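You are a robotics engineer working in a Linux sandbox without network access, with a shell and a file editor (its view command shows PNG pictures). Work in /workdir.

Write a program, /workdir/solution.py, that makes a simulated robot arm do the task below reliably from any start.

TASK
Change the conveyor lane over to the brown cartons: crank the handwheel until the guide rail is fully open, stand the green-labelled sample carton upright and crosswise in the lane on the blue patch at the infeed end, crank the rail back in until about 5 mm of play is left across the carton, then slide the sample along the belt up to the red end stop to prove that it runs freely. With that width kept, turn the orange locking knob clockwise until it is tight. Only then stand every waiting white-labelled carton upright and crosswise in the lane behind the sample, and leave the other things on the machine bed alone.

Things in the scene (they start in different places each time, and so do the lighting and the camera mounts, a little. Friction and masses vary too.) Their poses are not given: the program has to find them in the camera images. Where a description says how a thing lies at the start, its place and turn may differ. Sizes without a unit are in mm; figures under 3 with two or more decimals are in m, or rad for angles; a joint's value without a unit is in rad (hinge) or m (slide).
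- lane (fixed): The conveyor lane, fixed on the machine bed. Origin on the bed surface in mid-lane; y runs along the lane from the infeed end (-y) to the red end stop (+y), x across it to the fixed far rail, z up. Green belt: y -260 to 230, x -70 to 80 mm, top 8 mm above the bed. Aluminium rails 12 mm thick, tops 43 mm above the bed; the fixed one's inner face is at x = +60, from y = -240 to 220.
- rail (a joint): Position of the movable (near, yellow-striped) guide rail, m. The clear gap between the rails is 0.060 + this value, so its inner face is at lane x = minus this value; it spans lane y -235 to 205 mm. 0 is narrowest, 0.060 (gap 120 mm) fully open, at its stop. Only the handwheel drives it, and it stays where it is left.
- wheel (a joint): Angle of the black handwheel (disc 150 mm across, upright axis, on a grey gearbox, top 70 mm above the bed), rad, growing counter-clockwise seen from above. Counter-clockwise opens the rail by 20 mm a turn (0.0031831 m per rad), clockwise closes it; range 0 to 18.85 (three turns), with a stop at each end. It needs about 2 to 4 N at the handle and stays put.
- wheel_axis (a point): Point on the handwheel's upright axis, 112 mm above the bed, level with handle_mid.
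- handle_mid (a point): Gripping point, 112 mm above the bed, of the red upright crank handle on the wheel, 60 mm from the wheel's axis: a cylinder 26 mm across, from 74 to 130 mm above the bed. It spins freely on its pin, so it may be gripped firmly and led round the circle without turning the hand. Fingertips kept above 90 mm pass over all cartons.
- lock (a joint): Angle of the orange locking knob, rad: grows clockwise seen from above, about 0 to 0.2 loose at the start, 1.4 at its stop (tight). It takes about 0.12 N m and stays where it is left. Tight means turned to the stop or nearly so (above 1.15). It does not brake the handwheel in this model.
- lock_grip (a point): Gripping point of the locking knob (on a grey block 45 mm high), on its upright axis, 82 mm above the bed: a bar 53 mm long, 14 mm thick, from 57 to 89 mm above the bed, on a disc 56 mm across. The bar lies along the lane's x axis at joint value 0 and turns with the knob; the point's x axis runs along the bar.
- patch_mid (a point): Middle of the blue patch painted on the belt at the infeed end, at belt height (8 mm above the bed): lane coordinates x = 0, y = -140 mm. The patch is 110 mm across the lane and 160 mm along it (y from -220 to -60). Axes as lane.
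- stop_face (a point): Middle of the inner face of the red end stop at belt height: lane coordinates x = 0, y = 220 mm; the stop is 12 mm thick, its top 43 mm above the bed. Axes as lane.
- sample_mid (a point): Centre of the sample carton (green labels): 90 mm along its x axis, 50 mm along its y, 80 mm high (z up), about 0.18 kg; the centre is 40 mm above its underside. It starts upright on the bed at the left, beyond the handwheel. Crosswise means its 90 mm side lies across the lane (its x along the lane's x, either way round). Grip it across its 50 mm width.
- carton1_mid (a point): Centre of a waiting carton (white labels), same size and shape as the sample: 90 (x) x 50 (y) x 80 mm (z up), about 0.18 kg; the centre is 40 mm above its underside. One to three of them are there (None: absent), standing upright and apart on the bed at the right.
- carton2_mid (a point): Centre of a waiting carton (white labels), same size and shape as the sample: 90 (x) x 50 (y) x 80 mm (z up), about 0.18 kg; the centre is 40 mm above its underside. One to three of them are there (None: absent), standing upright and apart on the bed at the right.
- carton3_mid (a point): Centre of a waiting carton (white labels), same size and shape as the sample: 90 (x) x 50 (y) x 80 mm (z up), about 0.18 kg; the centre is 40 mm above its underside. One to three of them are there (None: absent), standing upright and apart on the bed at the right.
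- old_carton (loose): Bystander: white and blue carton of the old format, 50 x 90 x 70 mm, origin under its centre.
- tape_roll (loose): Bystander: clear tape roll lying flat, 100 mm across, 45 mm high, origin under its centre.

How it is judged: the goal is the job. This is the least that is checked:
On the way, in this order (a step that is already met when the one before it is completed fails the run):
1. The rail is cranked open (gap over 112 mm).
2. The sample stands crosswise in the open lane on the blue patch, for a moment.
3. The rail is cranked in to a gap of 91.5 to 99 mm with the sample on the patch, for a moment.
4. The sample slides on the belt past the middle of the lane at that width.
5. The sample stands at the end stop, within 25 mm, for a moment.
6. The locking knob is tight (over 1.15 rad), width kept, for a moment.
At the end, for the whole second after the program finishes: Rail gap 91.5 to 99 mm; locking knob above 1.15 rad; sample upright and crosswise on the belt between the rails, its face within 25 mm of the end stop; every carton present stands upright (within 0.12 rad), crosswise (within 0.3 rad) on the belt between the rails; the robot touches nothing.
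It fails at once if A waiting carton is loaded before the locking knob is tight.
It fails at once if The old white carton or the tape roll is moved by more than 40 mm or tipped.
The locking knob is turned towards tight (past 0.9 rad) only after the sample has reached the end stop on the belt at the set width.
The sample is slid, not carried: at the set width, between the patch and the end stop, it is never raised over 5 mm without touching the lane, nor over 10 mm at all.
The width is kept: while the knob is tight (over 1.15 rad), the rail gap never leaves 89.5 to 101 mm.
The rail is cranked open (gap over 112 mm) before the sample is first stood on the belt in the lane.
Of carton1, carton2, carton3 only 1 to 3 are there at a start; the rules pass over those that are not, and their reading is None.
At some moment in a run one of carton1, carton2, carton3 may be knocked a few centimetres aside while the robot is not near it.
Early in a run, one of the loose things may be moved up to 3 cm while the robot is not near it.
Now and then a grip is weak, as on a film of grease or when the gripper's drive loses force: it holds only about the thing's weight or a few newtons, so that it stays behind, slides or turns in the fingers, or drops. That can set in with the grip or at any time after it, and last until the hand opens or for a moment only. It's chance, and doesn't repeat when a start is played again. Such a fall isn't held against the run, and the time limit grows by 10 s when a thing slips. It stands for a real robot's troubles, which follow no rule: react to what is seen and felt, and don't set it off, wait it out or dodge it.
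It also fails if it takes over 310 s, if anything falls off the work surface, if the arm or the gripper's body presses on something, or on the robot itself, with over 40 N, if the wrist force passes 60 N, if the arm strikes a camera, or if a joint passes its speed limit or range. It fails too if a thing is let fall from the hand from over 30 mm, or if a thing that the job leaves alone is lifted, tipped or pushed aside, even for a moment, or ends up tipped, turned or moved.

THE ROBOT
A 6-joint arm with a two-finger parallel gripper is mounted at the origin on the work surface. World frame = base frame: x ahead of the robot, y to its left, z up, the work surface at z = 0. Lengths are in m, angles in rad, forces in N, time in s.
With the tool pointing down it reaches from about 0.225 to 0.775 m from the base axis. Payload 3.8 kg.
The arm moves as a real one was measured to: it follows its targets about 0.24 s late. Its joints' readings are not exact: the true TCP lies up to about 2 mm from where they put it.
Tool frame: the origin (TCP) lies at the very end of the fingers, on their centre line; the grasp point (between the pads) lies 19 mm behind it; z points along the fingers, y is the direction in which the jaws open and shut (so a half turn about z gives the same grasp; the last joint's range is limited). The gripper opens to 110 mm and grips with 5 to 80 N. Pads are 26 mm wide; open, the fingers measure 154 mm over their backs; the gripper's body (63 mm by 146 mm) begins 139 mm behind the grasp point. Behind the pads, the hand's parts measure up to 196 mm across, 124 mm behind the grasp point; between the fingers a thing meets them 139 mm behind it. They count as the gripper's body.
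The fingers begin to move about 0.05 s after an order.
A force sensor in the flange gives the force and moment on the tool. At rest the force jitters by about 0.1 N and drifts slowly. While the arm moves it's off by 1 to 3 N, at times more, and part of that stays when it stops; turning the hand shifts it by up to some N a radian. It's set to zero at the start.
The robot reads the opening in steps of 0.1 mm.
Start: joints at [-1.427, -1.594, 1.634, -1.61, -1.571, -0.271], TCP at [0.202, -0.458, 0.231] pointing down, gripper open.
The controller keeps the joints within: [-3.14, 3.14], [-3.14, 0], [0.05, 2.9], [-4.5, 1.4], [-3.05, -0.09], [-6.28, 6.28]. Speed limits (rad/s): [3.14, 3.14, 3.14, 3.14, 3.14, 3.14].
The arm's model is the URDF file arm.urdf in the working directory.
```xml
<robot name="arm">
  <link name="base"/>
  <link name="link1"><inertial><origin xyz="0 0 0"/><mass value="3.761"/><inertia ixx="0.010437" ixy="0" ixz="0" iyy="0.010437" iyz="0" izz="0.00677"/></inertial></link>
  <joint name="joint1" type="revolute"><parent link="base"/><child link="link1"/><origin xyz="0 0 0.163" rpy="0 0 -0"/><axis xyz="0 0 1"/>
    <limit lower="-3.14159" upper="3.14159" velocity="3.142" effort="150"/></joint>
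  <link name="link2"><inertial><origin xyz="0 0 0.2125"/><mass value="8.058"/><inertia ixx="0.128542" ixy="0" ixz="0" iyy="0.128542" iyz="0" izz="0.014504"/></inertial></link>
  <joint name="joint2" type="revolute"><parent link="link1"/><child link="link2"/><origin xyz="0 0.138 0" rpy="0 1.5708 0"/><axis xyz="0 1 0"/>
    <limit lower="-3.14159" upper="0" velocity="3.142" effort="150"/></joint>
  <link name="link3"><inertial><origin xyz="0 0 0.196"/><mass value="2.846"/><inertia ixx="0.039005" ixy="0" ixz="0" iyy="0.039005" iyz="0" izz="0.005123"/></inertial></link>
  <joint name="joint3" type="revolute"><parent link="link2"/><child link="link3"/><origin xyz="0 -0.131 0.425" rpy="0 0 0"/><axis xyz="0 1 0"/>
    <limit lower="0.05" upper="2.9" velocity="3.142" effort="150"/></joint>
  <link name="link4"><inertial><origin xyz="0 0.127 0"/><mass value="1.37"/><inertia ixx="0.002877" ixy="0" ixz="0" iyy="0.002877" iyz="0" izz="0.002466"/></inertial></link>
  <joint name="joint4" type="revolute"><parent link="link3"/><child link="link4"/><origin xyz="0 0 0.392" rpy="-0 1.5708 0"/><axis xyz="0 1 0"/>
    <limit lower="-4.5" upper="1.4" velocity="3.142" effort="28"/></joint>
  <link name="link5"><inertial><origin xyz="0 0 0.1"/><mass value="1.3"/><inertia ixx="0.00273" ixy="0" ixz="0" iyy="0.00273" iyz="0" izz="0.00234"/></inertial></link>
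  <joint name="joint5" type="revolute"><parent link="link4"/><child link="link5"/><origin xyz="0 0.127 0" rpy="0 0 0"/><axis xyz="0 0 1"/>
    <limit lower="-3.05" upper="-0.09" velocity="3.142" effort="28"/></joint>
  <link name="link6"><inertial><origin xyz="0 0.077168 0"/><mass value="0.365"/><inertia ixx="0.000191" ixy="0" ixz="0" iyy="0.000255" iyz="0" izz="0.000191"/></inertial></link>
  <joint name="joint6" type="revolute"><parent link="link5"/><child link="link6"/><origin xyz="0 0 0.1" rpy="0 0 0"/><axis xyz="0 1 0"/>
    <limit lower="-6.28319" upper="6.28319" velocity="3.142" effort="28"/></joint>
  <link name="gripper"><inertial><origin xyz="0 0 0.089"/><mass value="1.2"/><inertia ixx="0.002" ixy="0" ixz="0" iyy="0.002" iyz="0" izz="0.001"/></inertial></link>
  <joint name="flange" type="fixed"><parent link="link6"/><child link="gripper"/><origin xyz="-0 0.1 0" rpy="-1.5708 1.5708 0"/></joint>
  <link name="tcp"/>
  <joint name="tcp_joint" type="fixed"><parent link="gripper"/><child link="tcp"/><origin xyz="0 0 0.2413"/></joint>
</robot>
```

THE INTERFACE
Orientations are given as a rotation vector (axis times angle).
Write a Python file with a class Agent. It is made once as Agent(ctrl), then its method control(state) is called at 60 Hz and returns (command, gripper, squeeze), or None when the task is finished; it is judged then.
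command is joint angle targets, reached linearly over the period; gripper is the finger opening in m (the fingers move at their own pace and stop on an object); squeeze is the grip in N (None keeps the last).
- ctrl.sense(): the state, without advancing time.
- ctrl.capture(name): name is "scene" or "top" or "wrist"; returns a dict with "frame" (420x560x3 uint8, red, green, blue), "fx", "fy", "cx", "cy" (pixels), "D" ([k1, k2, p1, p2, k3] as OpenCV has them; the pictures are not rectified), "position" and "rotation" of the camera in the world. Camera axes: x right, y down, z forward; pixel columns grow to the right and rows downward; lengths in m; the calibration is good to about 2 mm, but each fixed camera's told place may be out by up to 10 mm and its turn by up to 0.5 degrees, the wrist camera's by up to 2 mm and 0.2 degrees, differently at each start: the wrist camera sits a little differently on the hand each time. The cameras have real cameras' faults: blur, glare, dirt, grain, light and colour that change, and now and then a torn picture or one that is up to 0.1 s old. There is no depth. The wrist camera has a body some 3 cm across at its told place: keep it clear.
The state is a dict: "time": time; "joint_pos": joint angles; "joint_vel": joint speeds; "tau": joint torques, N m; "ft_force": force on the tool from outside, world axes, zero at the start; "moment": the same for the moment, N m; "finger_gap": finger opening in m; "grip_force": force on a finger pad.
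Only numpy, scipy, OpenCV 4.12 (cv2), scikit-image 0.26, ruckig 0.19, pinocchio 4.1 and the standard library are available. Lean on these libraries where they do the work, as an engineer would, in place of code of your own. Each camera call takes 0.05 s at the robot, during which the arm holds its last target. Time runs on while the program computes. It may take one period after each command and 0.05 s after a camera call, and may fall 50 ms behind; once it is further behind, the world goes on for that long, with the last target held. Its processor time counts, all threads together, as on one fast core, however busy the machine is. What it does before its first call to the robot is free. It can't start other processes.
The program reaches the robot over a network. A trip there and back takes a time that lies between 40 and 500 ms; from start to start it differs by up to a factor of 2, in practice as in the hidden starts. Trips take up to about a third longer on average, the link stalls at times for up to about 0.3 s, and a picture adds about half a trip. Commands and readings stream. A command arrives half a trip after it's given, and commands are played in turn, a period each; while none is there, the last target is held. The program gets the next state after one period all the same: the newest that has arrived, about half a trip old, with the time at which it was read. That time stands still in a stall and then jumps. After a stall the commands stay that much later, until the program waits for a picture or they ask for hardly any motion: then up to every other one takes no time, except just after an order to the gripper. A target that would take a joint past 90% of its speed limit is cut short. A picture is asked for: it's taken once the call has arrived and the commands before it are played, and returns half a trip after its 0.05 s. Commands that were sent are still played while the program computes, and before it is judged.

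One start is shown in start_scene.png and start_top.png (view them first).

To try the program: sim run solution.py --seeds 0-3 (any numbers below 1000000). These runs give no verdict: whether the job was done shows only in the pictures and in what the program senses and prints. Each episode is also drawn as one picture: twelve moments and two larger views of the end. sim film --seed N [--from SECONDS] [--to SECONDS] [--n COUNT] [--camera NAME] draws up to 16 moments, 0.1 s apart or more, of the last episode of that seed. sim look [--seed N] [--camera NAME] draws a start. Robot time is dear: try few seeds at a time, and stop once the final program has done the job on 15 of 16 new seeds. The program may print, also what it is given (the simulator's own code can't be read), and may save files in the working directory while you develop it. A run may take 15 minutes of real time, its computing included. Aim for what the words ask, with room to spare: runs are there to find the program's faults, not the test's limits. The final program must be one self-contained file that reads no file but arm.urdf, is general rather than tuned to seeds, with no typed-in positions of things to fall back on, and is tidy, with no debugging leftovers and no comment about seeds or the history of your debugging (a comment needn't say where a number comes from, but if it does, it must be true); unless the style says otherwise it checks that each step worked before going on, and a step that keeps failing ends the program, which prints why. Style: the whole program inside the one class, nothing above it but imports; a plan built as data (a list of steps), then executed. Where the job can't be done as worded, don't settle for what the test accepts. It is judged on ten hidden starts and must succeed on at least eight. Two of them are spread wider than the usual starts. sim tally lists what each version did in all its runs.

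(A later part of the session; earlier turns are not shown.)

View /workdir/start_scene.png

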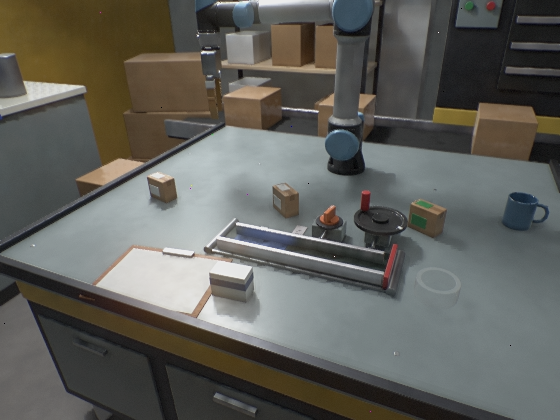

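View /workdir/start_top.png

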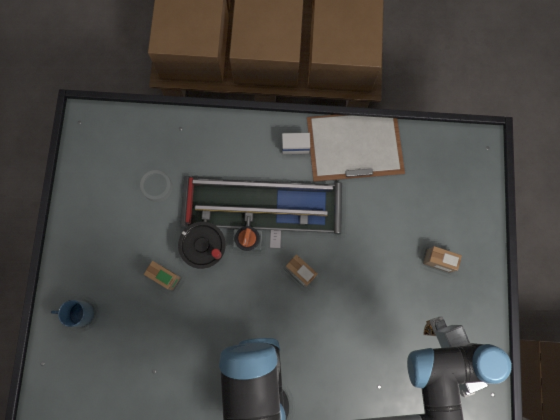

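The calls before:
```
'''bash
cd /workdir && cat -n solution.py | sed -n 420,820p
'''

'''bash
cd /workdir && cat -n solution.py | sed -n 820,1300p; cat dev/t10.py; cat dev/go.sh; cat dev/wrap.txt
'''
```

```text
   420	        sides, recentred = [(0, 0), (0, 0.09), (0, -0.09), (-0.09, 0), (0.04, 0)], False
   421	        while sides:
   422	            yaw = self.nearest_yaw(carton[2])
   423	            view = yield from self.look(carton[:2] + self.rotation(yaw) @ sides[0], yaw=yaw)
   424	            seen = [found for found, _ in self.search_cartons(view, carton[:2], 0.07, 0.002)]
   425	            if not seen:
   426	                sides.pop(0)
   427	                continue
   428	            found = min(seen, key=lambda other: np.linalg.norm(other[:2] - carton[:2]))
   429	            if recentred or np.linalg.norm(found[:2] - carton[:2]) < 0.02:
   430	                return found
   431	            carton, recentred = found, True
   432	        return None
   433	
   434	    def inspect(self, carton):
   435	        found = yield from self.find(carton)
   436	        self.require(found is not None, "no upright carton is seen where it should be")
   437	        return found
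   438	
   439	    def obstacles(self, cartons):
   440	        """What stands on the bed, as rounded boxes: (frame, half sizes, rounding, height)."""
   441	        def post(centre, radius, height):
   442	            return np.r_[centre, 0.0], (0.0, 0.0), radius, height
   443	        known = self.known
   444	        return [(known["lane"], (0.085, 0.275), 0.0, self.RAIL_Z),
   445	                post(known["wheel"], self.WHEEL_RADIUS, self.WHEEL_Z),
   446	                post(self.handle_position(known), self.HANDLE_RADIUS + 0.012, self.HANDLE_Z),
   447	                post(known["knob"], self.KNOB_RADIUS + 0.002, self.KNOB_Z),
   448	                (np.r_[known["knob"], known["lane"][2]], (0.04, 0.045), 0.0, 0.046),
   449	                *[(carton, (self.LENGTH / 2, self.WIDTH / 2), 0.0,
   450	                   self.support(carton) + self.HEIGHT) for carton in cartons]]
   451	
   452	    def clearance(self, points, obstacle):
   453	        frame, half, rounding, _ = obstacle
   454	        beyond = abs(self.to_frame(frame, points)) - half
   455	        distances = np.linalg.norm(np.maximum(beyond, 0), axis=1) + np.minimum(beyond.max(axis=1), 0)
   456	        return distances.min() - rounding
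   457	
   458	    def choose_grip(self, carton, others, depths):
   459	        """A grip (fingertip height, shift along the carton, opening) and its room, up to 4 mm."""
   460	        top = self.support(carton) + self.HEIGHT
   461	
   462	        def room(grip):
   463	            z, shift, opening = grip
   464	            half = opening / 2 + self.FINGER
   465	            hand = self.rectangle(shift - self.PAD_HALF, shift + self.PAD_HALF, -half, half, 0.004)
   466	            points = self.to_world(carton, hand[:, :2])
   467	            return min(0.004, *(self.clearance(points, obstacle)
   468	                                for obstacle in self.obstacles(others) if obstacle[3] > z - 0.003))
   469	        grip = max(((top - depth, shift, opening) for shift in (0, 0.01, -0.01, 0.02, -0.02)
   470	                    for depth in depths for opening in (0.068, 0.058)), key=room)
   471	        return grip, room(grip)
   472	
   473	    def pick(self, carton, others, depths):
   474	        """Grips a carton across its width and notes how it sits: (offset, hang, turn)."""
   475	        hand = np.r_[carton[:2], self.nearest_yaw(carton[2])]
   476	        (z, shift, self.opening), _ = self.choose_grip(hand, others, depths)
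   477	        yield from self.travel(self.to_world(hand, [shift, 0.0]), self.CLEAR_Z, hand[2])
   478	        yield from self.descend(z, "the fingers met something beside the carton",
   479	                                slow_from=self.support(carton) + self.HEIGHT + 0.008)
   480	        yield from self.set_jaws(0.0, 15.0)
   481	        self.require(self.holds(self.WIDTH), "the carton is not between the fingers")
   482	        self.grip = np.array([-shift, z - self.support(carton), carton[2] - hand[2]])
   483	        self.carried = carton
   484	
   485	    def route(self, goal, others):
   486	        """Waypoints and underside height for the carried carton.
   487	
   488	        The way is as low as can be and comes in over an end of the lane, lined up with it, so
   489	        that a carton that drops has not far to fall and lands on the bed or between the rails.
   490	        """
   491	        start, obstacles = self.pose[[0, 1, 3]], self.obstacles(others)
   492	        outline = self.rectangle(-0.045, 0.045, -0.03, 0.03, 0.015)[:, :2] + [self.grip[0], 0]
   493	
   494	        def height(a, b):
   495	            frames = np.linspace(a, b, 2 + int(np.linalg.norm((b - a) * [1, 1, 0.05]) / 0.015))
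   496	            points = np.vstack([self.to_world(frame, outline) for frame in frames])
   497	            return max([0.0, *(o[3] for o in obstacles if self.clearance(points, o) < 0.012)])
   498	
   499	        def cost(way):
   500	            legs = list(itertools.pairwise([start, *way]))
   501	            heights = [height(a, b) for a, b in legs]
   502	            return (max(*heights, self.RAIL_Z), len(way) == 1 and not self.support(start),
   503	                    max(heights[:-1], default=0),
   504	                    sum(np.linalg.norm((b - a) * [1, 1, 0.1]) for a, b in legs))
   505	
   506	        end = np.sign(self.in_lane(start)[1])
   507	        entries = [np.r_[self.on_lane(self.in_lane(goal)[0], end * y), goal[2]] for y in (0.28, 0.325)]
   508	        detours = [np.r_[self.on_lane(x, end * y), yaw] for x in (-0.22, -0.15, 0.0)
   509	                   for y in (0.28, 0.34, 0.42) for yaw in (start[2], goal[2])]
   510	        ways = [[goal], *([entry, goal] for entry in entries),
   511	                *([detour, entries[1], goal] for detour in detours)]
   512	        way = min((way for way in ways if all(self.ceiling(via) > 0.14 for via in way[:-1])), key=cost)
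   513	        return way, cost(way)[0] + 0.016
   514	
   515	    def put_in_lane(self, x, y, others):
   516	        """Carries the gripped carton to lane position (x, y) and stands it crosswise on the belt.
   517	
   518	        A carton that has turned in the fingers, or will not go in, is put back where it stood.
   519	        """
   520	        home, yaw = self.pose[[0, 1, 3]], self.known["lane"][2] + np.pi
   521	        way, height = self.route(np.r_[self.on_lane(x + self.grip[0], y), yaw], others)
   522	        yield from self.carry([home], height)
   523	        shift, slide, pitch = self.see_carried((yield from self.still_view()))
   524	        if abs(shift) > 0.005 or slide > 0.009 or abs(pitch) > 0.06:
   525	            yield from self.set_down(self.support(home))
   526	            raise self.StepFailed("the carton slid in the fingers")
   527	        yield from self.carry(way, height)
   528	        for nudge in (0.0, 0.0015, -0.0015):
   529	            view = yield from self.still_view()
   530	            shift, slide, pitch = self.see_carried(view)
   531	            if abs(slide) > 0.006:
   532	                self.grip[1] += slide
   533	            if abs(pitch) > 0.08:
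   534	                break
   535	            yield from self.line_up(view, x, shift, nudge)
   536	            if (yield from self.set_down(self.BELT_Z, narrows=self.RAIL_Z)):
   537	                return
   538	            yield from self.carry([self.pose[[0, 1, 3]]], self.RAIL_Z + 0.012)
   539	        height += 0.045 * abs(np.sin(pitch))
   540	        yield from self.carry([self.pose[[0, 1, 3]]], height)
   541	        yield from self.carry([*way[-2::-1], home], height)
   542	        yield from self.set_down(self.support(home))
   543	        raise self.StepFailed("the carton would not go between the rails")
   544	
   545	    def carry(self, way, underside):
   546	        def note_place_until_lost():
   547	            self.carried = self.measured_pose()[[0, 1, 3]]
   548	            return not self.holds(self.WIDTH)
   549	
   550	        legs = [(np.r_[x, y, underside + self.grip[1], yaw], 0.2) for x, y, yaw in way]
   551	        lost = yield from self.glide(legs, halt=note_place_until_lost)
   552	        self.require(not lost, "the carton slipped out of the fingers")
   553	
   554	    def line_up(self, view, x, shift, nudge):
   555	        """Brings the carton's underside over lane x, by the rails seen in the same picture."""
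   556	        fitted, quality = self.fit([view], [self.rails_edges], {"lane": (0.001, 0.001, 0.002)},
   557	                                   reaches=(4, 3, 2))
   558	        lane = fitted["lane"] if quality > 0.5 else self.known["lane"]
   559	        underside = self.to_world(self.pose[[0, 1, 3]], [self.grip[0] + shift, 0.0])
   560	        error = x - self.to_frame(lane, underside)[0]
   561	        step = error - np.clip(error, -0.0005, 0.0005) + nudge
   562	        yield from self.move(self.pose[:2] + step * self.heading(lane[2]))
   563	
   564	    def set_down(self, floor, narrows=None):
   565	        """Lowers the carton until it stands and lets go. False if it caught on the narrows instead."""
   566	        def leg(underside, speed):
   567	            return np.r_[self.pose[:2], min(underside + self.grip[1], self.pose[2]), self.pose[3]], speed
   568	
   569	        felt = yield from self.tare()
   570	        legs = [leg(floor + 0.003, 0.04), leg(floor - 0.008, 0.008)]
   571	        if narrows:
   572	            legs = [leg(narrows + 0.004, 0.04), leg(narrows - 0.005, 0.012), *legs]
   573	        yield from self.glide(legs, lambda: felt()[2] > 4.5)
   574	        if narrows and self.pose[2] - self.grip[1] > narrows - 0.015:
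   575	            return False
   576	        yield from self.withdraw()
   577	        return True
   578	
   579	    def see_carried(self, view):
   580	        """How the carton has moved in the fingers: (shift of its underside along the hand's x,
   581	        slide downwards, pitch). All zero if the picture does not show it clearly."""
   582	        hand, (offset, hang, turn) = self.pose[[0, 1, 3]], self.grip
   583	        expected = np.r_[self.to_world(hand, [offset, 0.0]), hand[2] + turn]
   584	        best, moved = 0.68, np.zeros(3)
   585	        for slide, pitch in itertools.product((0, 0.012, 0.025), (0, 0.15, -0.15, 0.4, -0.4)):
   586	            fitted, quality = self.fit(
   587	                [view], [self.carton_edges],
   588	                {"carton": (0.004, 0.004, 0.01), "base": 0.005, "pitch": 0.06},
   589	                {"carton": expected, "base": self.pose[2:3] - hang - slide, "pitch": np.array([pitch])},
   590	                reaches=(7, 4, 2))
   591	            if quality > best:
   592	                lean = fitted["pitch"][0]
   593	                sure_lean = lean - np.clip(lean, -0.02, 0.02)
   594	                underside = self.to_world(fitted["carton"], [self.HEIGHT * (lean / 2 - sure_lean), 0])
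   595	                best, moved = quality + 0.05, np.r_[self.to_frame(hand, underside)[0] - offset,
   596	                                                    self.pose[2] - hang - fitted["base"], lean]
   597	            if best > 0.8:
   598	                break
   599	        return moved
   600	
   601	    def descend(self, z, complaint, slow_from=None):
   602	        """Lowers the open fingers round a thing, feeling for anything in their way."""
   603	        yield from self.set_jaws(self.opening)
   604	        felt = yield from self.tare()
   605	        legs = [(np.r_[self.pose[:2], height, self.pose[3]], speed)
   606	                for height, speed in ((slow_from, 0.25), (z, 0.06)) if height]
   607	        blocked = yield from self.glide(legs, lambda: felt()[2] > 8)
   608	        self.require(not blocked, complaint)
   609	
   610	    def withdraw(self):
   611	        """Lets go of whatever is gripped and rises clear of everything."""
   612	        self.aim(self.measured_pose())
   613	        if self.opening == 0.0:
   614	            yield from self.set_jaws(min(max(self.state["finger_gap"] + 0.014, 0.04), self.OPEN))
   615	        yield from self.rise()
   616	
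   617	    # ------------------------------------------------------------------ geometry
   618	
   619	    @staticmethod
   620	    def wrap(angle, period=2 * np.pi):
   621	        return (angle + period / 2) % period - period / 2
   622	
   623	    @staticmethod
   624	    def heading(angle):
   625	        return np.array([np.cos(angle), np.sin(angle)])
   626	
   627	    @staticmethod
   628	    def rotation(angle):
   629	        return np.array([[np.cos(angle), -np.sin(angle)], [np.sin(angle), np.cos(angle)]])
   630	
   631	    def to_world(self, frame, points):
   632	        """Points given in a planar frame (x, y, yaw)."""
   633	        return np.asarray(points) @ self.rotation(frame[2]).T + frame[:2]
   634	
   635	    def to_frame(self, frame, points):
   636	        return (np.asarray(points) - frame[:2]) @ self.rotation(frame[2])
   637	
   638	    def on_lane(self, x, y):
   639	        return self.to_world(self.known["lane"], [x, y])
   640	
   641	    def in_lane(self, point):
   642	        return self.to_frame(self.known["lane"], point[:2])
   643	
   644	    def handle_position(self, known):
   645	        return known["wheel"] + self.CRANK_RADIUS * self.heading(known["crank"][0])
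   646	
   647	    @staticmethod
   648	    def upright(x, y, yaw=0.0):
   649	        return pin.SE3(pin.rpy.rpyToMatrix(0.0, 0.0, yaw), np.array([x, y, 0.0]))
   650	
   651	    # ------------------------------------------------------------------ motion
   652	
   653	    def forward(self, joints):
   654	        pin.framesForwardKinematics(self.model, self.data, np.asarray(joints))
   655	        return self.data.oMf[self.tcp].copy()
   656	
   657	    def measured_pose(self):
   658	        tool = self.forward(self.state["joint_pos"])
   659	        yaw = np.arctan2(tool.rotation[1, 0], tool.rotation[0, 0])
   660	        return np.r_[tool.translation, self.pose[3] + self.wrap(yaw - self.pose[3])]
   661	
   662	    @staticmethod
   663	    def ceiling(point):
   664	        """How high the TCP can be held above a point, with the elbow still a little bent."""
   665	        return np.sqrt(max(0.811 ** 2 + 0.134 ** 2 - point[:2] @ point[:2], 0)) - 0.178
   666	
   667	    def aim(self, pose):
   668	        """Makes a hand pose the target, lowered if need be where the arm is stretched far out."""
   669	        ceiling = self.ceiling(pose)
   670	        self.require(ceiling > min(pose[2], self.HEIGHT + 0.01), "a pose is out of the arm's reach")
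   671	        pose = np.r_[pose[:2], min(pose[2], ceiling), pose[3]]
   672	        goal = pin.SE3(pin.rpy.rpyToMatrix(np.pi, 0.0, pose[3]), np.array(pose[:3]))
   673	        joints = self.joints.copy()
   674	        for _ in range(10):
   675	            error = pin.log6(self.forward(joints).actInv(goal)).vector
   676	            if np.abs(error).max() < 1e-6:
   677	                self.joints, self.pose = joints, pose
   678	                return
   679	            jacobian = pin.computeFrameJacobian(self.model, self.data, joints, self.tcp)
   680	            joints += np.linalg.solve(jacobian, error)
   681	        raise self.StepFailed("no joint angles are found for a pose")
   682	
   683	    def profile(self, distance, speed, acceleration):
   684	        """Position and speed, period by period, of a jerk-limited move from rest to rest."""
   685	        order, trajectory = ruckig.InputParameter(1), ruckig.Trajectory(1)
   686	        order.target_position = [distance]
   687	        order.max_velocity, order.max_acceleration = [speed], [acceleration]
   688	        order.max_jerk = [6 * acceleration]
   689	        ruckig.Ruckig(1).calculate(order, trajectory)
   690	        for tick in range(1, int(trajectory.duration * self.RATE) + 2):
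   691	            position, velocity, _ = trajectory.at_time(min(tick / self.RATE, trajectory.duration))
   692	            yield position[0], velocity[0]
   693	
   694	    def follow(self, poses, guard=None, halt=None):
   695	        """Plays poses and lets the arm catch up. True if it was stopped on the way.
   696	
   697	        The targets run ahead of the arm. If guard() holds, the hand backs off to where it was at
   698	        that moment; if halt() holds, it stops at the last target.
   699	        """
   700	        for pose in itertools.chain(poses, self.catch_up()):
   701	            self.aim(pose)
   702	            yield
   703	            touched = guard and guard()
   704	            if touched or (halt and halt()):
   705	                if touched:
   706	                    self.aim(self.measured_pose())
   707	                yield from self.wait(0.5)
   708	                yield from self.settle()
   709	                return True
   710	        return False
   711	
   712	    def catch_up(self):
   713	        for _ in range(self.RATE):
   714	            if np.abs((self.measured_pose() - self.pose) * [1, 1, 1, 0.1]).max() < 0.001:
   715	                return
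   716	            yield self.pose
   717	
   718	    def glide(self, legs, guard=None, halt=None):
   719	        """Goes straight from pose to pose; a leg is (pose, speed)."""
   720	        def poses(start):
   721	            for goal, speed in legs:
   722	                change = goal - start
   723	                length = max(np.linalg.norm(change[:3]), 0.2 * abs(change[3]), 1e-5)
   724	                if min(self.ceiling(pose) - pose[2] for pose in (start, goal)) < 0.02:
   725	                    speed = min(speed, 0.15)
   726	                for distance, _ in self.profile(length, speed, 0.9):
   727	                    yield start + change * distance / length
   728	                start = goal
   729	        return (yield from self.follow(poses(self.pose), guard, halt))
   730	
   731	    def move(self, xy=None, z=None, yaw=None, speed=0.35, guard=None):
   732	        """Straight move; what is not given stays as it is."""
   733	        now = self.pose
   734	        goal = np.r_[now[:2] if xy is None else xy, now[2] if z is None else z,
   735	                     now[3] if yaw is None else yaw]
   736	        return (yield from self.glide([(goal, speed)], guard))
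   737	
   738	    def rise(self):
   739	        if self.pose[2] < self.CLEAR_Z - 0.001:
   740	            yield from self.move(z=self.CLEAR_Z)
   741	
   742	    def travel(self, xy, z, yaw):
   743	        """Takes the empty hand to a place above everything on the bed."""
   744	        yield from self.rise()
   745	        yield from self.move(xy, z, yaw)
   746	
   747	    def wait(self, seconds):
   748	        for _ in range(round(seconds * self.RATE)):
   749	            yield
   750	
   751	    def settle(self):
   752	        """Waits until the arm is at rest."""
   753	        for _ in range(self.RATE):
   754	            near = np.abs(self.state["joint_pos"] - self.joints).max() < 0.004
   755	            if near and np.abs(self.state["joint_vel"]).max() < 0.005:
   756	                return
   757	            yield
   758	
   759	    def set_jaws(self, opening, squeeze=None):
   760	        """Orders an opening and waits until the fingers are there or have stopped on something."""
   761	        self.opening, self.squeeze = opening, squeeze or self.squeeze
   762	        readings, start = [], self.state["time"]
   763	        for _ in range(3 * self.RATE):
   764	            yield
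   765	            now, gap = self.state["time"], self.state["finger_gap"]
   766	            readings.append((now, gap))
   767	            recent = [g for t, g in readings if t > now - 0.2]
   768	            stopped = now - start > 0.6 and len(recent) > 5 and np.ptp(recent) < 0.0003
   769	            if stopped or abs(gap - opening) < 0.001:
   770	                return
   771	
   772	    def holds(self, size):
   773	        return abs(self.state["finger_gap"] - size) < 0.005
   774	
   775	    def tare(self):
   776	        """Returns a function giving the change of force and moment from now on."""
   777	        def wrench():
   778	            return np.r_[self.state["ft_force"], self.state["moment"]]
   779	        yield from self.settle()
   780	        zero = wrench()
   781	        return lambda: wrench() - zero
   782	
   783	    # ------------------------------------------------------------------ pictures
   784	
   785	    def snap(self, name):
   786	        """A view: the median of three pictures, which drops torn ones, split into feature maps."""
   787	        shots = [self.ctrl.capture(name) for _ in range(3)]
   788	        return self.make_view(name, shots, self.state["finger_gap"], self.forward(self.joints))
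   789	
   790	    def make_view(self, name, shots, gap, tool):
   791	        shot = shots[1]
   792	        frame = np.median([s["frame"] for s in shots], axis=0).astype(np.float32)
   793	        pixels = frame[::4, ::4].reshape(-1, 3) + 5
   794	        greys = pixels[np.ptp(pixels, axis=1) < 0.35 * pixels.max(axis=1)]
   795	        frame /= np.median(greys / greys.mean(axis=1, keepdims=True), axis=0)
   796	        r, g, b = cv2.split(cv2.GaussianBlur(frame, (0, 0), 0.8))
   797	        grey, brown = (r + g + b) / 3, np.minimum(r - b, 3 * (g - b))
   798	        view = SimpleNamespace(
   799	            wrist=name == "wrist", tool=tool, D=np.asarray(shot["D"], float),
   800	            K=np.array([[shot["fx"], 0, shot["cx"]], [0, shot["fy"], shot["cy"]], [0, 0, 1]]),
   801	            told=pin.SE3(pin.exp3(np.array(shot["rotation"])), np.array(shot["position"])),
   802	            maps=np.stack([grey, grey, brown, brown,
   803	                           np.minimum(r - g, r - 2 * g + b), b - np.maximum(r, g),
   804	                           g - np.maximum(r, b), np.minimum(np.minimum(r, g), b)]),
   805	            clear=np.ones(grey.shape, np.uint8))
   806	        view.grain = np.median(abs(view.maps[:, 2::4, ::4] - view.maps[:, :-2:4, ::4]), axis=(1, 2))
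   807	        if view.wrist:
   808	            self.mask_hand(view, gap)
   809	        return view
   810	
   811	    def mask_hand(self, view, gap):
   812	        view.clear[375:] = 0
   813	        sections = [(0.004, 0.005), (-0.11, 0.05), (-0.17, 0.06)]
   814	        for side in (-1, 1):
   815	            corners = np.array([(x, side * (gap / 2 + y), z) for z, back in sections
   816	                                for x in (-0.018, 0.018) for y in (-0.003, back)])
   817	            pixels = self.project(view, corners @ view.tool.rotation.T + view.tool.translation)
   818	            cv2.fillConvexPoly(view.clear, cv2.convexHull(pixels.astype(np.int32)), 0)
   819	
   820	    def camera(self, view, known=None):
```

```text
   820	    def camera(self, view, known=None):
   821	        """The camera's pose, corrected by what has been learnt of its mount."""
   822	        return view.told * pin.exp6((known or self.known)["mount"]) if view.wrist else view.told
   823	
   824	    def project(self, view, points, known=None):
   825	        camera = self.camera(view, known)
   826	        local = (points - camera.translation) @ camera.rotation
   827	        rays = local / np.maximum(local[:, 2:], 0.01)
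   828	        rays[:, :2] = np.clip(rays[:, :2], -1.2, 1.2)
   829	        return cv2.projectPoints(rays, np.zeros(3), np.zeros(3), view.K, view.D)[0][:, 0]
   830	
   831	    def read(self, view, feature, spots, z):
   832	        u, v = self.project(view, np.c_[spots, np.full(len(spots), z)]).T
   833	        return ndimage.map_coordinates(view.maps[feature], [v, u], order=1, mode="nearest")
   834	
   835	    def still_view(self):
   836	        yield from self.settle()
   837	        return self.snap("wrist")
   838	
   839	    def look(self, xy, z=CLEAR_Z, yaw=None):
   840	        """A wrist view with the camera straight above a point, or as nearly as the arm reaches."""
   841	        yaw = self.known["lane"][2] + np.pi if yaw is None else yaw
   842	        place = xy - self.rotation(yaw) @ self.camera_offset
   843	        distance, reach = np.linalg.norm(place), np.sqrt(0.8 ** 2 - (z + 0.18) ** 2)
   844	        yield from self.rise()
   845	        self.opening = self.OPEN
   846	        yield from self.move(place * np.clip(distance, 0.25, reach) / distance, z, yaw)
   847	        yield from self.set_jaws(self.OPEN)
   848	        return (yield from self.still_view())
   849	
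   850	    # ------------------------------------------------------------------ coarse search
   851	
   852	    def rectify(self, view, z, centre, count, step):
   853	        """A square grid on the plane at height z, its pixels and which of them are in sight."""
   854	        grid = centre + step * np.moveaxis(np.mgrid[-count:count + 1, -count:count + 1], 0, -1)
   855	        points = np.c_[grid.reshape(-1, 2), np.full(grid.size // 2, z)]
   856	        pixels = self.project(view, points).reshape(grid.shape).astype(np.float32)
   857	        return grid, pixels, cv2.remap(view.clear, pixels, None, cv2.INTER_NEAREST)
   858	
   859	    def scores(self, view, z, centre, half, step, size, angles, layers):
   860	        """Slides and turns a template over the view rectified to the plane at height z.
   861	
   862	        A layer is (feature, weight, region): the feature's mean over the region, a function of
   863	        template coordinates, is added with that weight. Returns scores[angle, x, y] and the grid.
   864	        """
   865	        rim = int(size / step)
   866	        grid, pixels, seen = self.rectify(view, z, centre, int(half / step) + rim, step)
   867	        grey = view.maps[self.BRIGHT]
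   868	        planes = {}
   869	        for feature in {layer[0] for layer in layers}:
   870	            if feature in (self.BRIGHT, self.PALE):
   871	                strength = 0.5 * np.log(view.maps[feature] + 10)
   872	                plane = cv2.remap(strength, pixels, None, cv2.INTER_LINEAR)
   873	                planes[feature] = (plane - np.sum(plane * seen) / max(seen.sum(), 1)) * seen
   874	            else:
   875	                tint = view.maps[feature] / np.clip(np.minimum(grey + 30, 4 * (265 - grey)), 60, None)
   876	                tint = cv2.remap(tint, pixels, None, cv2.INTER_LINEAR)
   877	                tint = np.minimum(tint, 0.5) * seen
   878	                nearby = np.maximum(ndimage.maximum_filter(tint, int(0.05 / step)), 0.18)
   879	                planes[feature] = np.clip(1.7 * tint / nearby - 0.3, 0, 1)
   880	        offsets = np.stack(np.meshgrid(*[np.arange(-rim, rim + 1) * step] * 2, indexing="ij"), -1)
   881	        result = []
   882	        for angle in angles:
   883	            u, v = np.moveaxis(offsets @ self.rotation(angle), -1, 0)
   884	            kernels = dict.fromkeys(planes, 0)
   885	            for feature, weight, region in layers:
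   886	                inside = region(u, v)
   887	                kernels[feature] = kernels[feature] + weight * inside / inside.sum()
   888	            result.append(sum(cv2.matchTemplate(planes[f], k.astype(np.float32), cv2.TM_CCORR)
   889	                              for f, k in kernels.items()))
   890	        return np.array(result), grid[rim:-rim, rim:-rim]
   891	
   892	    def search(self, view, z, centre, half, step, size, layers, angles=(0.0,), allowed=None):
   893	        """The template's best (x, y, yaw) and its score."""
   894	        score, grid = self.scores(view, z, centre, half, step, size, angles, layers)
   895	        if allowed:
   896	            score[:, ~allowed(grid)] = -1
   897	        a, i, j = np.unravel_index(score.argmax(), score.shape)
   898	        return np.r_[grid[i, j], angles[a]], score.max()
   899	
   900	    @staticmethod
   901	    def box(x0, x1, y0, y1):
   902	        return lambda u, v: (u >= x0) & (u <= x1) & (v >= y0) & (v <= y1)
   903	
   904	    @staticmethod
   905	    def ring(inner, outer):
   906	        return lambda u, v: (np.hypot(u, v) >= inner) & (np.hypot(u, v) <= outer)
   907	
   908	    def search_lane(self, view, centre, half, step, angles):
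   909	        layers = [(self.BLUE, 1, self.box(-0.055, 0.055, -0.22, -0.06)),
   910	                  (self.BLUE, -0.7, self.box(-0.055, 0.055, -0.055, 0.0)),
   911	                  (self.RED, 0.7, self.box(-0.07, 0.08, 0.218, 0.236)),
   912	                  (self.BRIGHT, -0.5, self.box(-0.06, 0.055, -0.05, 0.21)),
   913	                  (self.BRIGHT, 0.5, self.box(0.06, 0.074, -0.24, 0.22))]
   914	        lane, score = self.search(view, 0.03, centre, half, step, 0.26, layers, angles)
   915	        self.require(score > 0.5, "the lane is not seen")
   916	        return lane
   917	
   918	    def search_rail(self, view):
   919	        """The rail's position: where a bright strip runs along the dark belt."""
   920	        rails = np.arange(0, self.RAIL_OPEN + 0.001, 0.001)
   921	        def brightness(rail, beyond):
   922	            strip = self.to_world(self.known["lane"], [(-rail - beyond, y)
   923	                                                       for y in np.arange(-0.22, 0.2, 0.01)])
   924	            return self.read(view, self.BRIGHT, strip, self.RAIL_Z).mean()
   925	        contrast = [brightness(r, 0.003) + brightness(r, 0.009)
   926	                    - brightness(r, -0.004) - brightness(r, 0.016) for r in rails]
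   927	        return rails[[np.argmax(contrast)]]
   928	
   929	    def search_knob(self, view, centre, half, step):
   930	        layers = [(self.BROWN, 1, self.ring(0, 0.026)), (self.BROWN, -1, self.ring(0.033, 0.042)),
   931	                  (self.BRIGHT, -0.5, self.ring(0.030, 0.038)),
   932	                  (self.BRIGHT, 0.5, self.ring(0, 0.026))]
   933	        knob, score = self.search(view, 0.06, centre, half, step, 0.045, layers,
   934	                                  allowed=self.beside_lane)
   935	        self.require(score > 0.25, "the locking knob is not seen")
   936	        return knob[:2]
   937	
   938	    def search_wheel(self, view, centre, half, step):
   939	        """The wheel's axis: the point that the edges of its hub, groove and rim run round."""
   940	        rim = int(0.08 / step)
   941	        grid, pixels, seen = self.rectify(view, self.WHEEL_Z, centre, int(half / step) + rim, step)
   942	        shade = np.log(cv2.remap(view.maps[self.BRIGHT], pixels, None, cv2.INTER_LINEAR) + 10)
   943	        slope = ndimage.sobel(shade, 0) + 1j * ndimage.sobel(shade, 1)
   944	        direction = seen * slope ** 2 / (abs(slope) ** 2 + 0.2 ** 2)
   945	        u, v = np.mgrid[-rim:rim + 1, -rim:rim + 1] * step
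   946	        band = self.ring(0.018, 0.027)(u, v) | self.ring(0.06, 0.077)(u, v)
   947	        radial = band * np.exp(-2j * np.arctan2(v, u)) / band.sum()
   948	        score = signal.fftconvolve(direction, radial, mode="same").real * self.beside_lane(grid)
   949	        self.require(score.max() > 0.08, "the handwheel is not seen")
   950	        return grid[np.unravel_index(score.argmax(), score.shape)]
   951	
   952	    def search_crank(self, view):
   953	        """The direction from the wheel's axis to the red handle."""
   954	        wheel = self.known["wheel"]
   955	        layers = [(self.RED, 1, self.ring(0, 0.013)), (self.RED, -1, self.ring(0.015, 0.021))]
   956	        handle, score = self.search(
   957	            view, self.HANDLE_Z, wheel, 0.07, 0.001, 0.022, layers,
   958	            allowed=lambda p: abs(np.linalg.norm(p - wheel, axis=-1) - self.CRANK_RADIUS) < 0.003)
   959	        self.require(score > 0.3, "the crank handle is not seen")
   960	        return np.array([np.arctan2(*(handle[:2] - wheel)[::-1])])
   961	
   962	    def search_lock(self, view):
   963	        """The knob's joint angle, from the white stripe on its bar, or the bar's shine in glare."""
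   964	        layers = [(self.PALE, 1, self.box(-0.022, -0.005, -0.001, 0.001)),
   965	                  (self.PALE, -0.5, self.box(-0.022, -0.005, 0.003, 0.005)),
   966	                  (self.PALE, -0.5, self.box(-0.022, -0.005, -0.005, -0.003)),
   967	                  (self.PALE, 0.6, self.box(-0.022, 0.022, -0.005, 0.005)),
   968	                  (self.PALE, -0.3, self.box(-0.022, 0.022, 0.007, 0.011)),
   969	                  (self.PALE, -0.3, self.box(-0.022, 0.022, -0.011, -0.007))]
   970	        angles = self.known["lane"][2] - np.arange(-0.2, 1.7, 0.02)
   971	        stripe, _ = self.search(view, self.KNOB_Z, self.known["knob"], 0.0011, 0.0005, 0.025,
   972	                                layers, angles)
   973	        return self.known["lane"][2] - stripe[2]
   974	
   975	    def beside_lane(self, points):
   976	        x, y = np.moveaxis(self.to_frame(self.known["lane"], points), -1, 0)
   977	        return (x < -0.08) & (x > -0.25) & (abs(y) < 0.27)
   978	
   979	    def search_cartons(self, view, centre, half, step):
   980	        """The upright cartons in a view, as (pose, quality of the fit).
   981	
   982	        Whatever is brown round a label is tried, the likeliest first, against a carton's outline.
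   983	        """
   984	        def top(grow):
   985	            return self.box(-0.045 - grow, 0.045 + grow, -0.025 - grow, 0.025 + grow)
   986	        label = self.box(*self.LABEL)
   987	        layers = [(self.BROWN, 1.0, lambda u, v: top(0)(u, v) & ~label(u, v)),
   988	                  (self.BROWN, -0.5, label),
   989	                  (self.BROWN, -0.5, lambda u, v: top(0.012)(u, v) & ~top(0.002)(u, v))]
   990	        angles = np.arange(0, 2 * np.pi, np.pi / 20)
   991	        score, grid = self.scores(view, self.HEIGHT + 0.003, centre, half, step, 0.068, angles, layers)
   992	        best = score.max(axis=0)
   993	        best[np.linalg.norm(grid, axis=-1) > self.REACH] = 0
   994	        best[self.to_frame(self.known["lane"], grid)[..., 0] > 0.11] = 0
   995	        found = []
   996	        for _ in range(8):
   997	            if best.max() < (0.42 if found else 0.2):
   998	                break
   999	            i, j = np.unravel_index(best.argmax(), best.shape)
  1000	            carton, quality = self.fit_carton(view, np.r_[grid[i, j], angles[score[:, i, j].argmax()]])
  1001	            best[np.linalg.norm(grid - grid[i, j], axis=-1) < 0.02] = 0
  1002	            if quality > 0.55:
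  1003	                found.append((carton, quality))
  1004	                best[top(0.022)(*np.moveaxis(self.to_frame(carton, grid), -1, 0))] = 0
  1005	        return found
  1006	
  1007	    def is_sample(self, view, carton):
  1008	        """Whether a carton's top label is green."""
  1009	        spots = self.to_world(carton, np.mgrid[0:0.03:7j, -0.01:0.01:5j].reshape(2, -1).T)
  1010	        green, grey = (self.read(view, f, spots, self.HEIGHT) for f in (self.GREEN, self.BRIGHT))
  1011	        return np.mean(green > 0.08 * (grey + 30)) > 0.3
  1012	
  1013	    # ------------------------------------------------------------------ edge fitting
  1014	
  1015	    @staticmethod
  1016	    def side(start, end, count):
  1017	        """Points and outward normals (x, y, nx, ny) of a side walked counter-clockwise."""
  1018	        along = np.subtract(end, start)
  1019	        points = start + np.outer(np.linspace(0.06, 0.94, count), along)
  1020	        return np.c_[points, np.tile([along[1], -along[0]], (count, 1)) / np.hypot(*along)]
  1021	
  1022	    def rectangle(self, x0, x1, y0, y1, spacing):
  1023	        corners = np.array([(x0, y0), (x1, y0), (x1, y1), (x0, y1), (x0, y0)])
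  1024	        return np.vstack([self.side(a, b, round(np.linalg.norm(b - a) / spacing))
  1025	                          for a, b in itertools.pairwise(corners)])
  1026	
  1027	    def circle(self, radius, count):
  1028	        normals = self.heading(np.linspace(0, 2 * np.pi, count, endpoint=False)).T
  1029	        return np.c_[radius * normals, normals]
  1030	
  1031	    @staticmethod
  1032	    def silhouette(feature, frame, outline, low, high, eye):
  1033	        """Rows (point, outward normal, feature) on a prism's outline as seen from the eye."""
  1034	        facing = np.sum((frame.actInv(eye)[:2] - outline[:, :2]) * outline[:, 2:], axis=1) > 0
  1035	        points = np.c_[outline[:, :2], np.where(facing, low, high)]
  1036	        return np.c_[points @ frame.rotation.T + frame.translation,
  1037	                     outline[:, 2:] @ frame.rotation[:, :2].T, np.full(len(points), feature)]
  1038	
  1039	    def rails_edges(self, known, eye):
  1040	        half, sides = self.RAIL_THICKNESS / 2, []
  1041	        for middle in (self.FIXED_RAIL_X + half, -known["rail"][0] - half):
  1042	            near, far = middle - half, middle + half
  1043	            sides += [self.side((near, 0.22), (near, -0.25), 40),
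  1044	                      self.side((far, -0.25), (far, 0.22), 40)]
  1045	        return self.silhouette(self.PALE, self.upright(*known["lane"]), np.vstack(sides),
  1046	                               self.RAIL_Z, self.RAIL_Z, eye)
  1047	
  1048	    def marks_edges(self, known, eye):
  1049	        lane = self.upright(*known["lane"])
  1050	        patch = np.vstack([self.side((-0.055, -0.22), (0.055, -0.22), 20),
  1051	                           self.side((0.055, -0.06), (-0.055, -0.06), 20)])
  1052	        inner, outer = self.STOP_Y, self.STOP_Y + 0.012
  1053	        stop = np.vstack([self.side((-0.05, inner), (0.055, inner), 12),
  1054	                          self.side((0.055, outer), (-0.05, outer), 12)])
  1055	        return np.vstack([self.silhouette(self.BLUE, lane, patch, self.BELT_Z, self.BELT_Z, eye),
  1056	                          self.silhouette(self.RED, lane, stop, self.BELT_Z, self.RAIL_Z, eye)])
  1057	
  1058	    def wheel_edges(self, known, eye):
  1059	        return self.silhouette(self.CONTRAST, self.upright(*known["wheel"]),
  1060	                               self.circle(self.WHEEL_RADIUS, 90),
  1061	                               0.06, self.WHEEL_Z, eye)
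  1062	
  1063	    def handle_edges(self, known, eye):
  1064	        return self.silhouette(self.RED, self.upright(*self.handle_position(known)),
  1065	                               self.circle(self.HANDLE_RADIUS, 36),
  1066	                               0.074, self.HANDLE_Z, eye)
  1067	
  1068	    def knob_edges(self, known, eye):
  1069	        return self.silhouette(self.BROWN, self.upright(*known["knob"]),
  1070	                               self.circle(self.KNOB_RADIUS, 48), 0.05, 0.057, eye)
  1071	
  1072	    def carton_edges(self, known, eye):
  1073	        """A carton's outline and its top label, which lies towards its +x end."""
  1074	        half = self.HEIGHT / 2
  1075	        frame = self.upright(*known["carton"]) * pin.SE3(
  1076	            pin.rpy.rpyToMatrix(0.0, known["pitch"][0], 0.0), np.r_[0, 0, known["base"] + half])
  1077	        return np.vstack([self.silhouette(self.BROWN, frame, self.carton_outline, -half, half, eye),
  1078	                          self.silhouette(self.MARGIN, frame, self.label_outline, half, half, eye)])
  1079	
  1080	    def outline(self, view, parts, known):
  1081	        eye = self.camera(view, known).translation
  1082	        edges = np.vstack([part(known, eye) for part in parts])
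  1083	        edges[:, :3] += edges[:, 3:6] * known["glow"][edges[:, 6:].astype(int)]
  1084	        return edges
  1085	
  1086	    def find_edges(self, view, edges, known, reach):
  1087	        """For each model edge point, the strongest outward fall of its feature within reach px."""
  1088	        pixels = self.project(view, edges[:, :3], known)
  1089	        outward = self.project(view, edges[:, :3] + 0.001 * edges[:, 3:6], known) - pixels
  1090	        outward /= np.linalg.norm(outward, axis=1, keepdims=True) + 1e-9
  1091	        steps = np.arange(-reach - 1, reach + 1.1, 0.5)
  1092	        u, v = np.moveaxis(pixels[:, None] + steps[:, None] * outward[:, None], -1, 0)
  1093	        visible = ndimage.map_coordinates(view.clear, [v, u], order=0).all(axis=1)
  1094	        values = ndimage.map_coordinates(view.maps, [edges[:, 6:] + 0 * u, v, u], order=1)
  1095	        fall = values[:, :-4] - values[:, 4:]
  1096	        fall = np.where(edges[:, 6:] == self.CONTRAST, abs(fall), fall)
  1097	        peak = fall.argmax(axis=1)
  1098	        inner = np.clip(peak, 1, fall.shape[1] - 2)
  1099	        before, at, after = (fall[np.arange(len(fall)), inner + d] for d in (-1, 0, 1))
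  1100	        offset = steps[inner + 2] + 0.25 * (after - before) / np.maximum(2 * at - before - after, 1e-6)
  1101	        found = visible & (peak == inner) & (at > 3 + 3 * view.grain[edges[:, 6].astype(int)])
  1102	        return SimpleNamespace(targets=pixels + offset[:, None] * outward, outward=outward,
  1103	                               found=found, visible=visible, close=found & (abs(offset) < 1.2))
  1104	
  1105	    def fit(self, views, parts, free, guess=None, reaches=(8, 4, 2)):
  1106	        """Fits the outlines of some parts to the views.
  1107	
  1108	        free maps the names of the unknowns to their prior spreads. The glow, by which exposure
  1109	        and rounded edges make each feature look larger or smaller, is always fitted along.
  1110	        Returns the updated knowledge and the share of the visible outline that lies on an edge.
  1111	        """
  1112	        start = {**self.known, "glow": np.zeros(len(self.FEATURES)), **(guess or {})}
  1113	        free = {**free, "glow": 0.0005}
  1114	        spreads = [np.broadcast_to(spread, len(start[name])) for name, spread in free.items()]
  1115	        cuts = np.cumsum([len(spread) for spread in spreads])[:-1]
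  1116	
  1117	        def unpack(x):
  1118	            return {**start, **{name: start[name] + spread * part for name, spread, part
  1119	                                in zip(free, spreads, np.split(x, cuts))}}
  1120	
  1121	        def residuals(x, matches, scale):
  1122	            known = unpack(x)
  1123	            misses = np.concatenate([
  1124	                np.sum((self.project(view, self.outline(view, parts, known)[:, :3], known)
  1125	                        - m.targets) * m.outward, axis=1)[m.found]
  1126	                for view, m in zip(views, matches)])
  1127	            return np.r_[np.sign(misses) * scale * np.sqrt(np.log1p((misses / scale) ** 2)), x]
  1128	
  1129	        def match(x, reach):
  1130	            known = unpack(x)
  1131	            return [self.find_edges(view, self.outline(view, parts, known), known, reach)
  1132	                    for view in views]
  1133	
  1134	        x = np.zeros(sum(map(len, spreads)))
  1135	        for reach in reaches:
  1136	            x = optimize.least_squares(residuals, x, args=(match(x, reach), 0.3 * reach),
  1137	                                       max_nfev=6, ftol=1e-3).x
  1138	        matches = match(x, 3)
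  1139	        visible = sum(m.visible.sum() for m in matches)
  1140	        return unpack(x), sum(m.close.sum() for m in matches) / max(visible, 30)
from off import *
for r in ('8fd166','13ed3c','720ef0','2aa2e6','0848da','702b10'):
    a=load(); v,V=rec(a,r); e=pickle.load(open(f'data/r_{r}.pkl','rb'))[2]; out=[]
    for i,x in enumerate(v):
        if x['gap']<.06:
            a.known=dict(x['known']); a.pose=x['pose']; a.grip=x['hang'].copy(); out.append(str((a.see_carried(V[i])*1e3).round(1)))
    print(r,*out)
    for t,_,m in e:
        if m.startswith('lock'):
            i=int(m.split()[1]); a.known=dict(v[i]['known']); print('   ',m[:14],'->',round(a.search_lock(V[i]),2))
for f in sorted(glob.glob('data/p1*')):
    a=load(); sh,log=pickle.load(open(f,'rb')); top=a.make_view('top',[sh[0]]*3,0,None); a.known['lane']=a.search_lane(top,(.5,0),.3,.005,np.arange(-.7,.71,.035))
    for i in (6,8,10):
        w=a.make_view('wrist',[sh[i]]*3,.11,tool(sh[i]['pose'])); b=a.on_lane(-.14,.06)
        try: print(a.in_lane(a.search_wheel(w,b,.25,.002)).round(3),a.in_lane(a.search_knob(w,b,.25,.002)).round(3),end=' | ')
        except Exception as e: print(e,end=' | ')
    print()
cat solution.py dev/wrap.txt > dev/logged.py; sim run dev/logged.py --seeds $1

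import pickle as _pk, time as _tm, traceback as _tb
_Base = Agent
class Agent(_Base):
    def __init__(s, ctrl):
        np.set_printoptions(precision=4, suppress=True, linewidth=200)
        s._v=[]; s._log=[]; s._ev=[]; s._id=__import__('os').urandom(3).hex()
        super().__init__(ctrl)
    def note(s,*a):
        s._ev.append((s.state['time'],len(s._log),' '.join(map(str,a))))
    def make_plan(s):
        def w(what,f):
            def g(**k):
                s.note('STEP',what); yield from f(**k)
            return g
        return [(a,w(a,f),n) for a,f,n in super().make_plan()]
    def require(s,c,r):
        if not c: s.note('FAIL',r)
        super().require(c,r)
    def make_view(s,name,shots,gap,tool):
        v=super().make_view(name,shots,gap,tool); v.i=len(s._v)
        c=dict(shots[1]); c['frame']=np.median([x['frame'] for x in shots],axis=0).astype(np.uint8)
        s._v.append(dict(name=name,shot=c,gap=gap,pose=s.pose.copy(),t=s.state['time'],known=dict(s.known),hang=np.array(getattr(s,'grip',0))))
        return v
    def fit(s,views,parts,free,*a,**k):
        r=super().fit(views,parts,free,*a,**k)
        if r[1]>.3 or len(parts)>1: s.note('fit',[v.i for v in views],'q=%.2f'%r[1],*['%s=%s'%(n,r[0][n]) for n in free],'glow',(r[0]['glow']*1e3).round(1))
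        return r
    def search_lock(s,v):
        r=super().search_lock(v); s.note('lock',v.i,r); return r
    def choose_grip(s,*a):
        r=super().choose_grip(*a); s.note('grip',r); return r
    def see_carried(s,*a):
        r=super().see_carried(*a); s.note('carried',r*1e3); return r
    def route(s,*a):
        r=super().route(*a); s.note('route',r); return r
    def control(s,st):
        s._log.append(np.r_[st['time'],s.measured_pose(),s.pose,st['ft_force'],st['moment'],st['finger_gap'],st['grip_force'],s.opening])
        try: r=super().control(st)
        except Exception: print(_tb.format_exc()); r=None
        if r is None or (st['time']>300 and len(s._log)%120==0) or len(s._log)%1200==0 or (np.linalg.norm(st['ft_force'])>48):
            _pk.dump((s._v,np.array(s._log),s._ev),open('data/r_%s.pkl'%s._id,'wb'))
        if len(s._log)==1: print('id',s._id)
        return r
```

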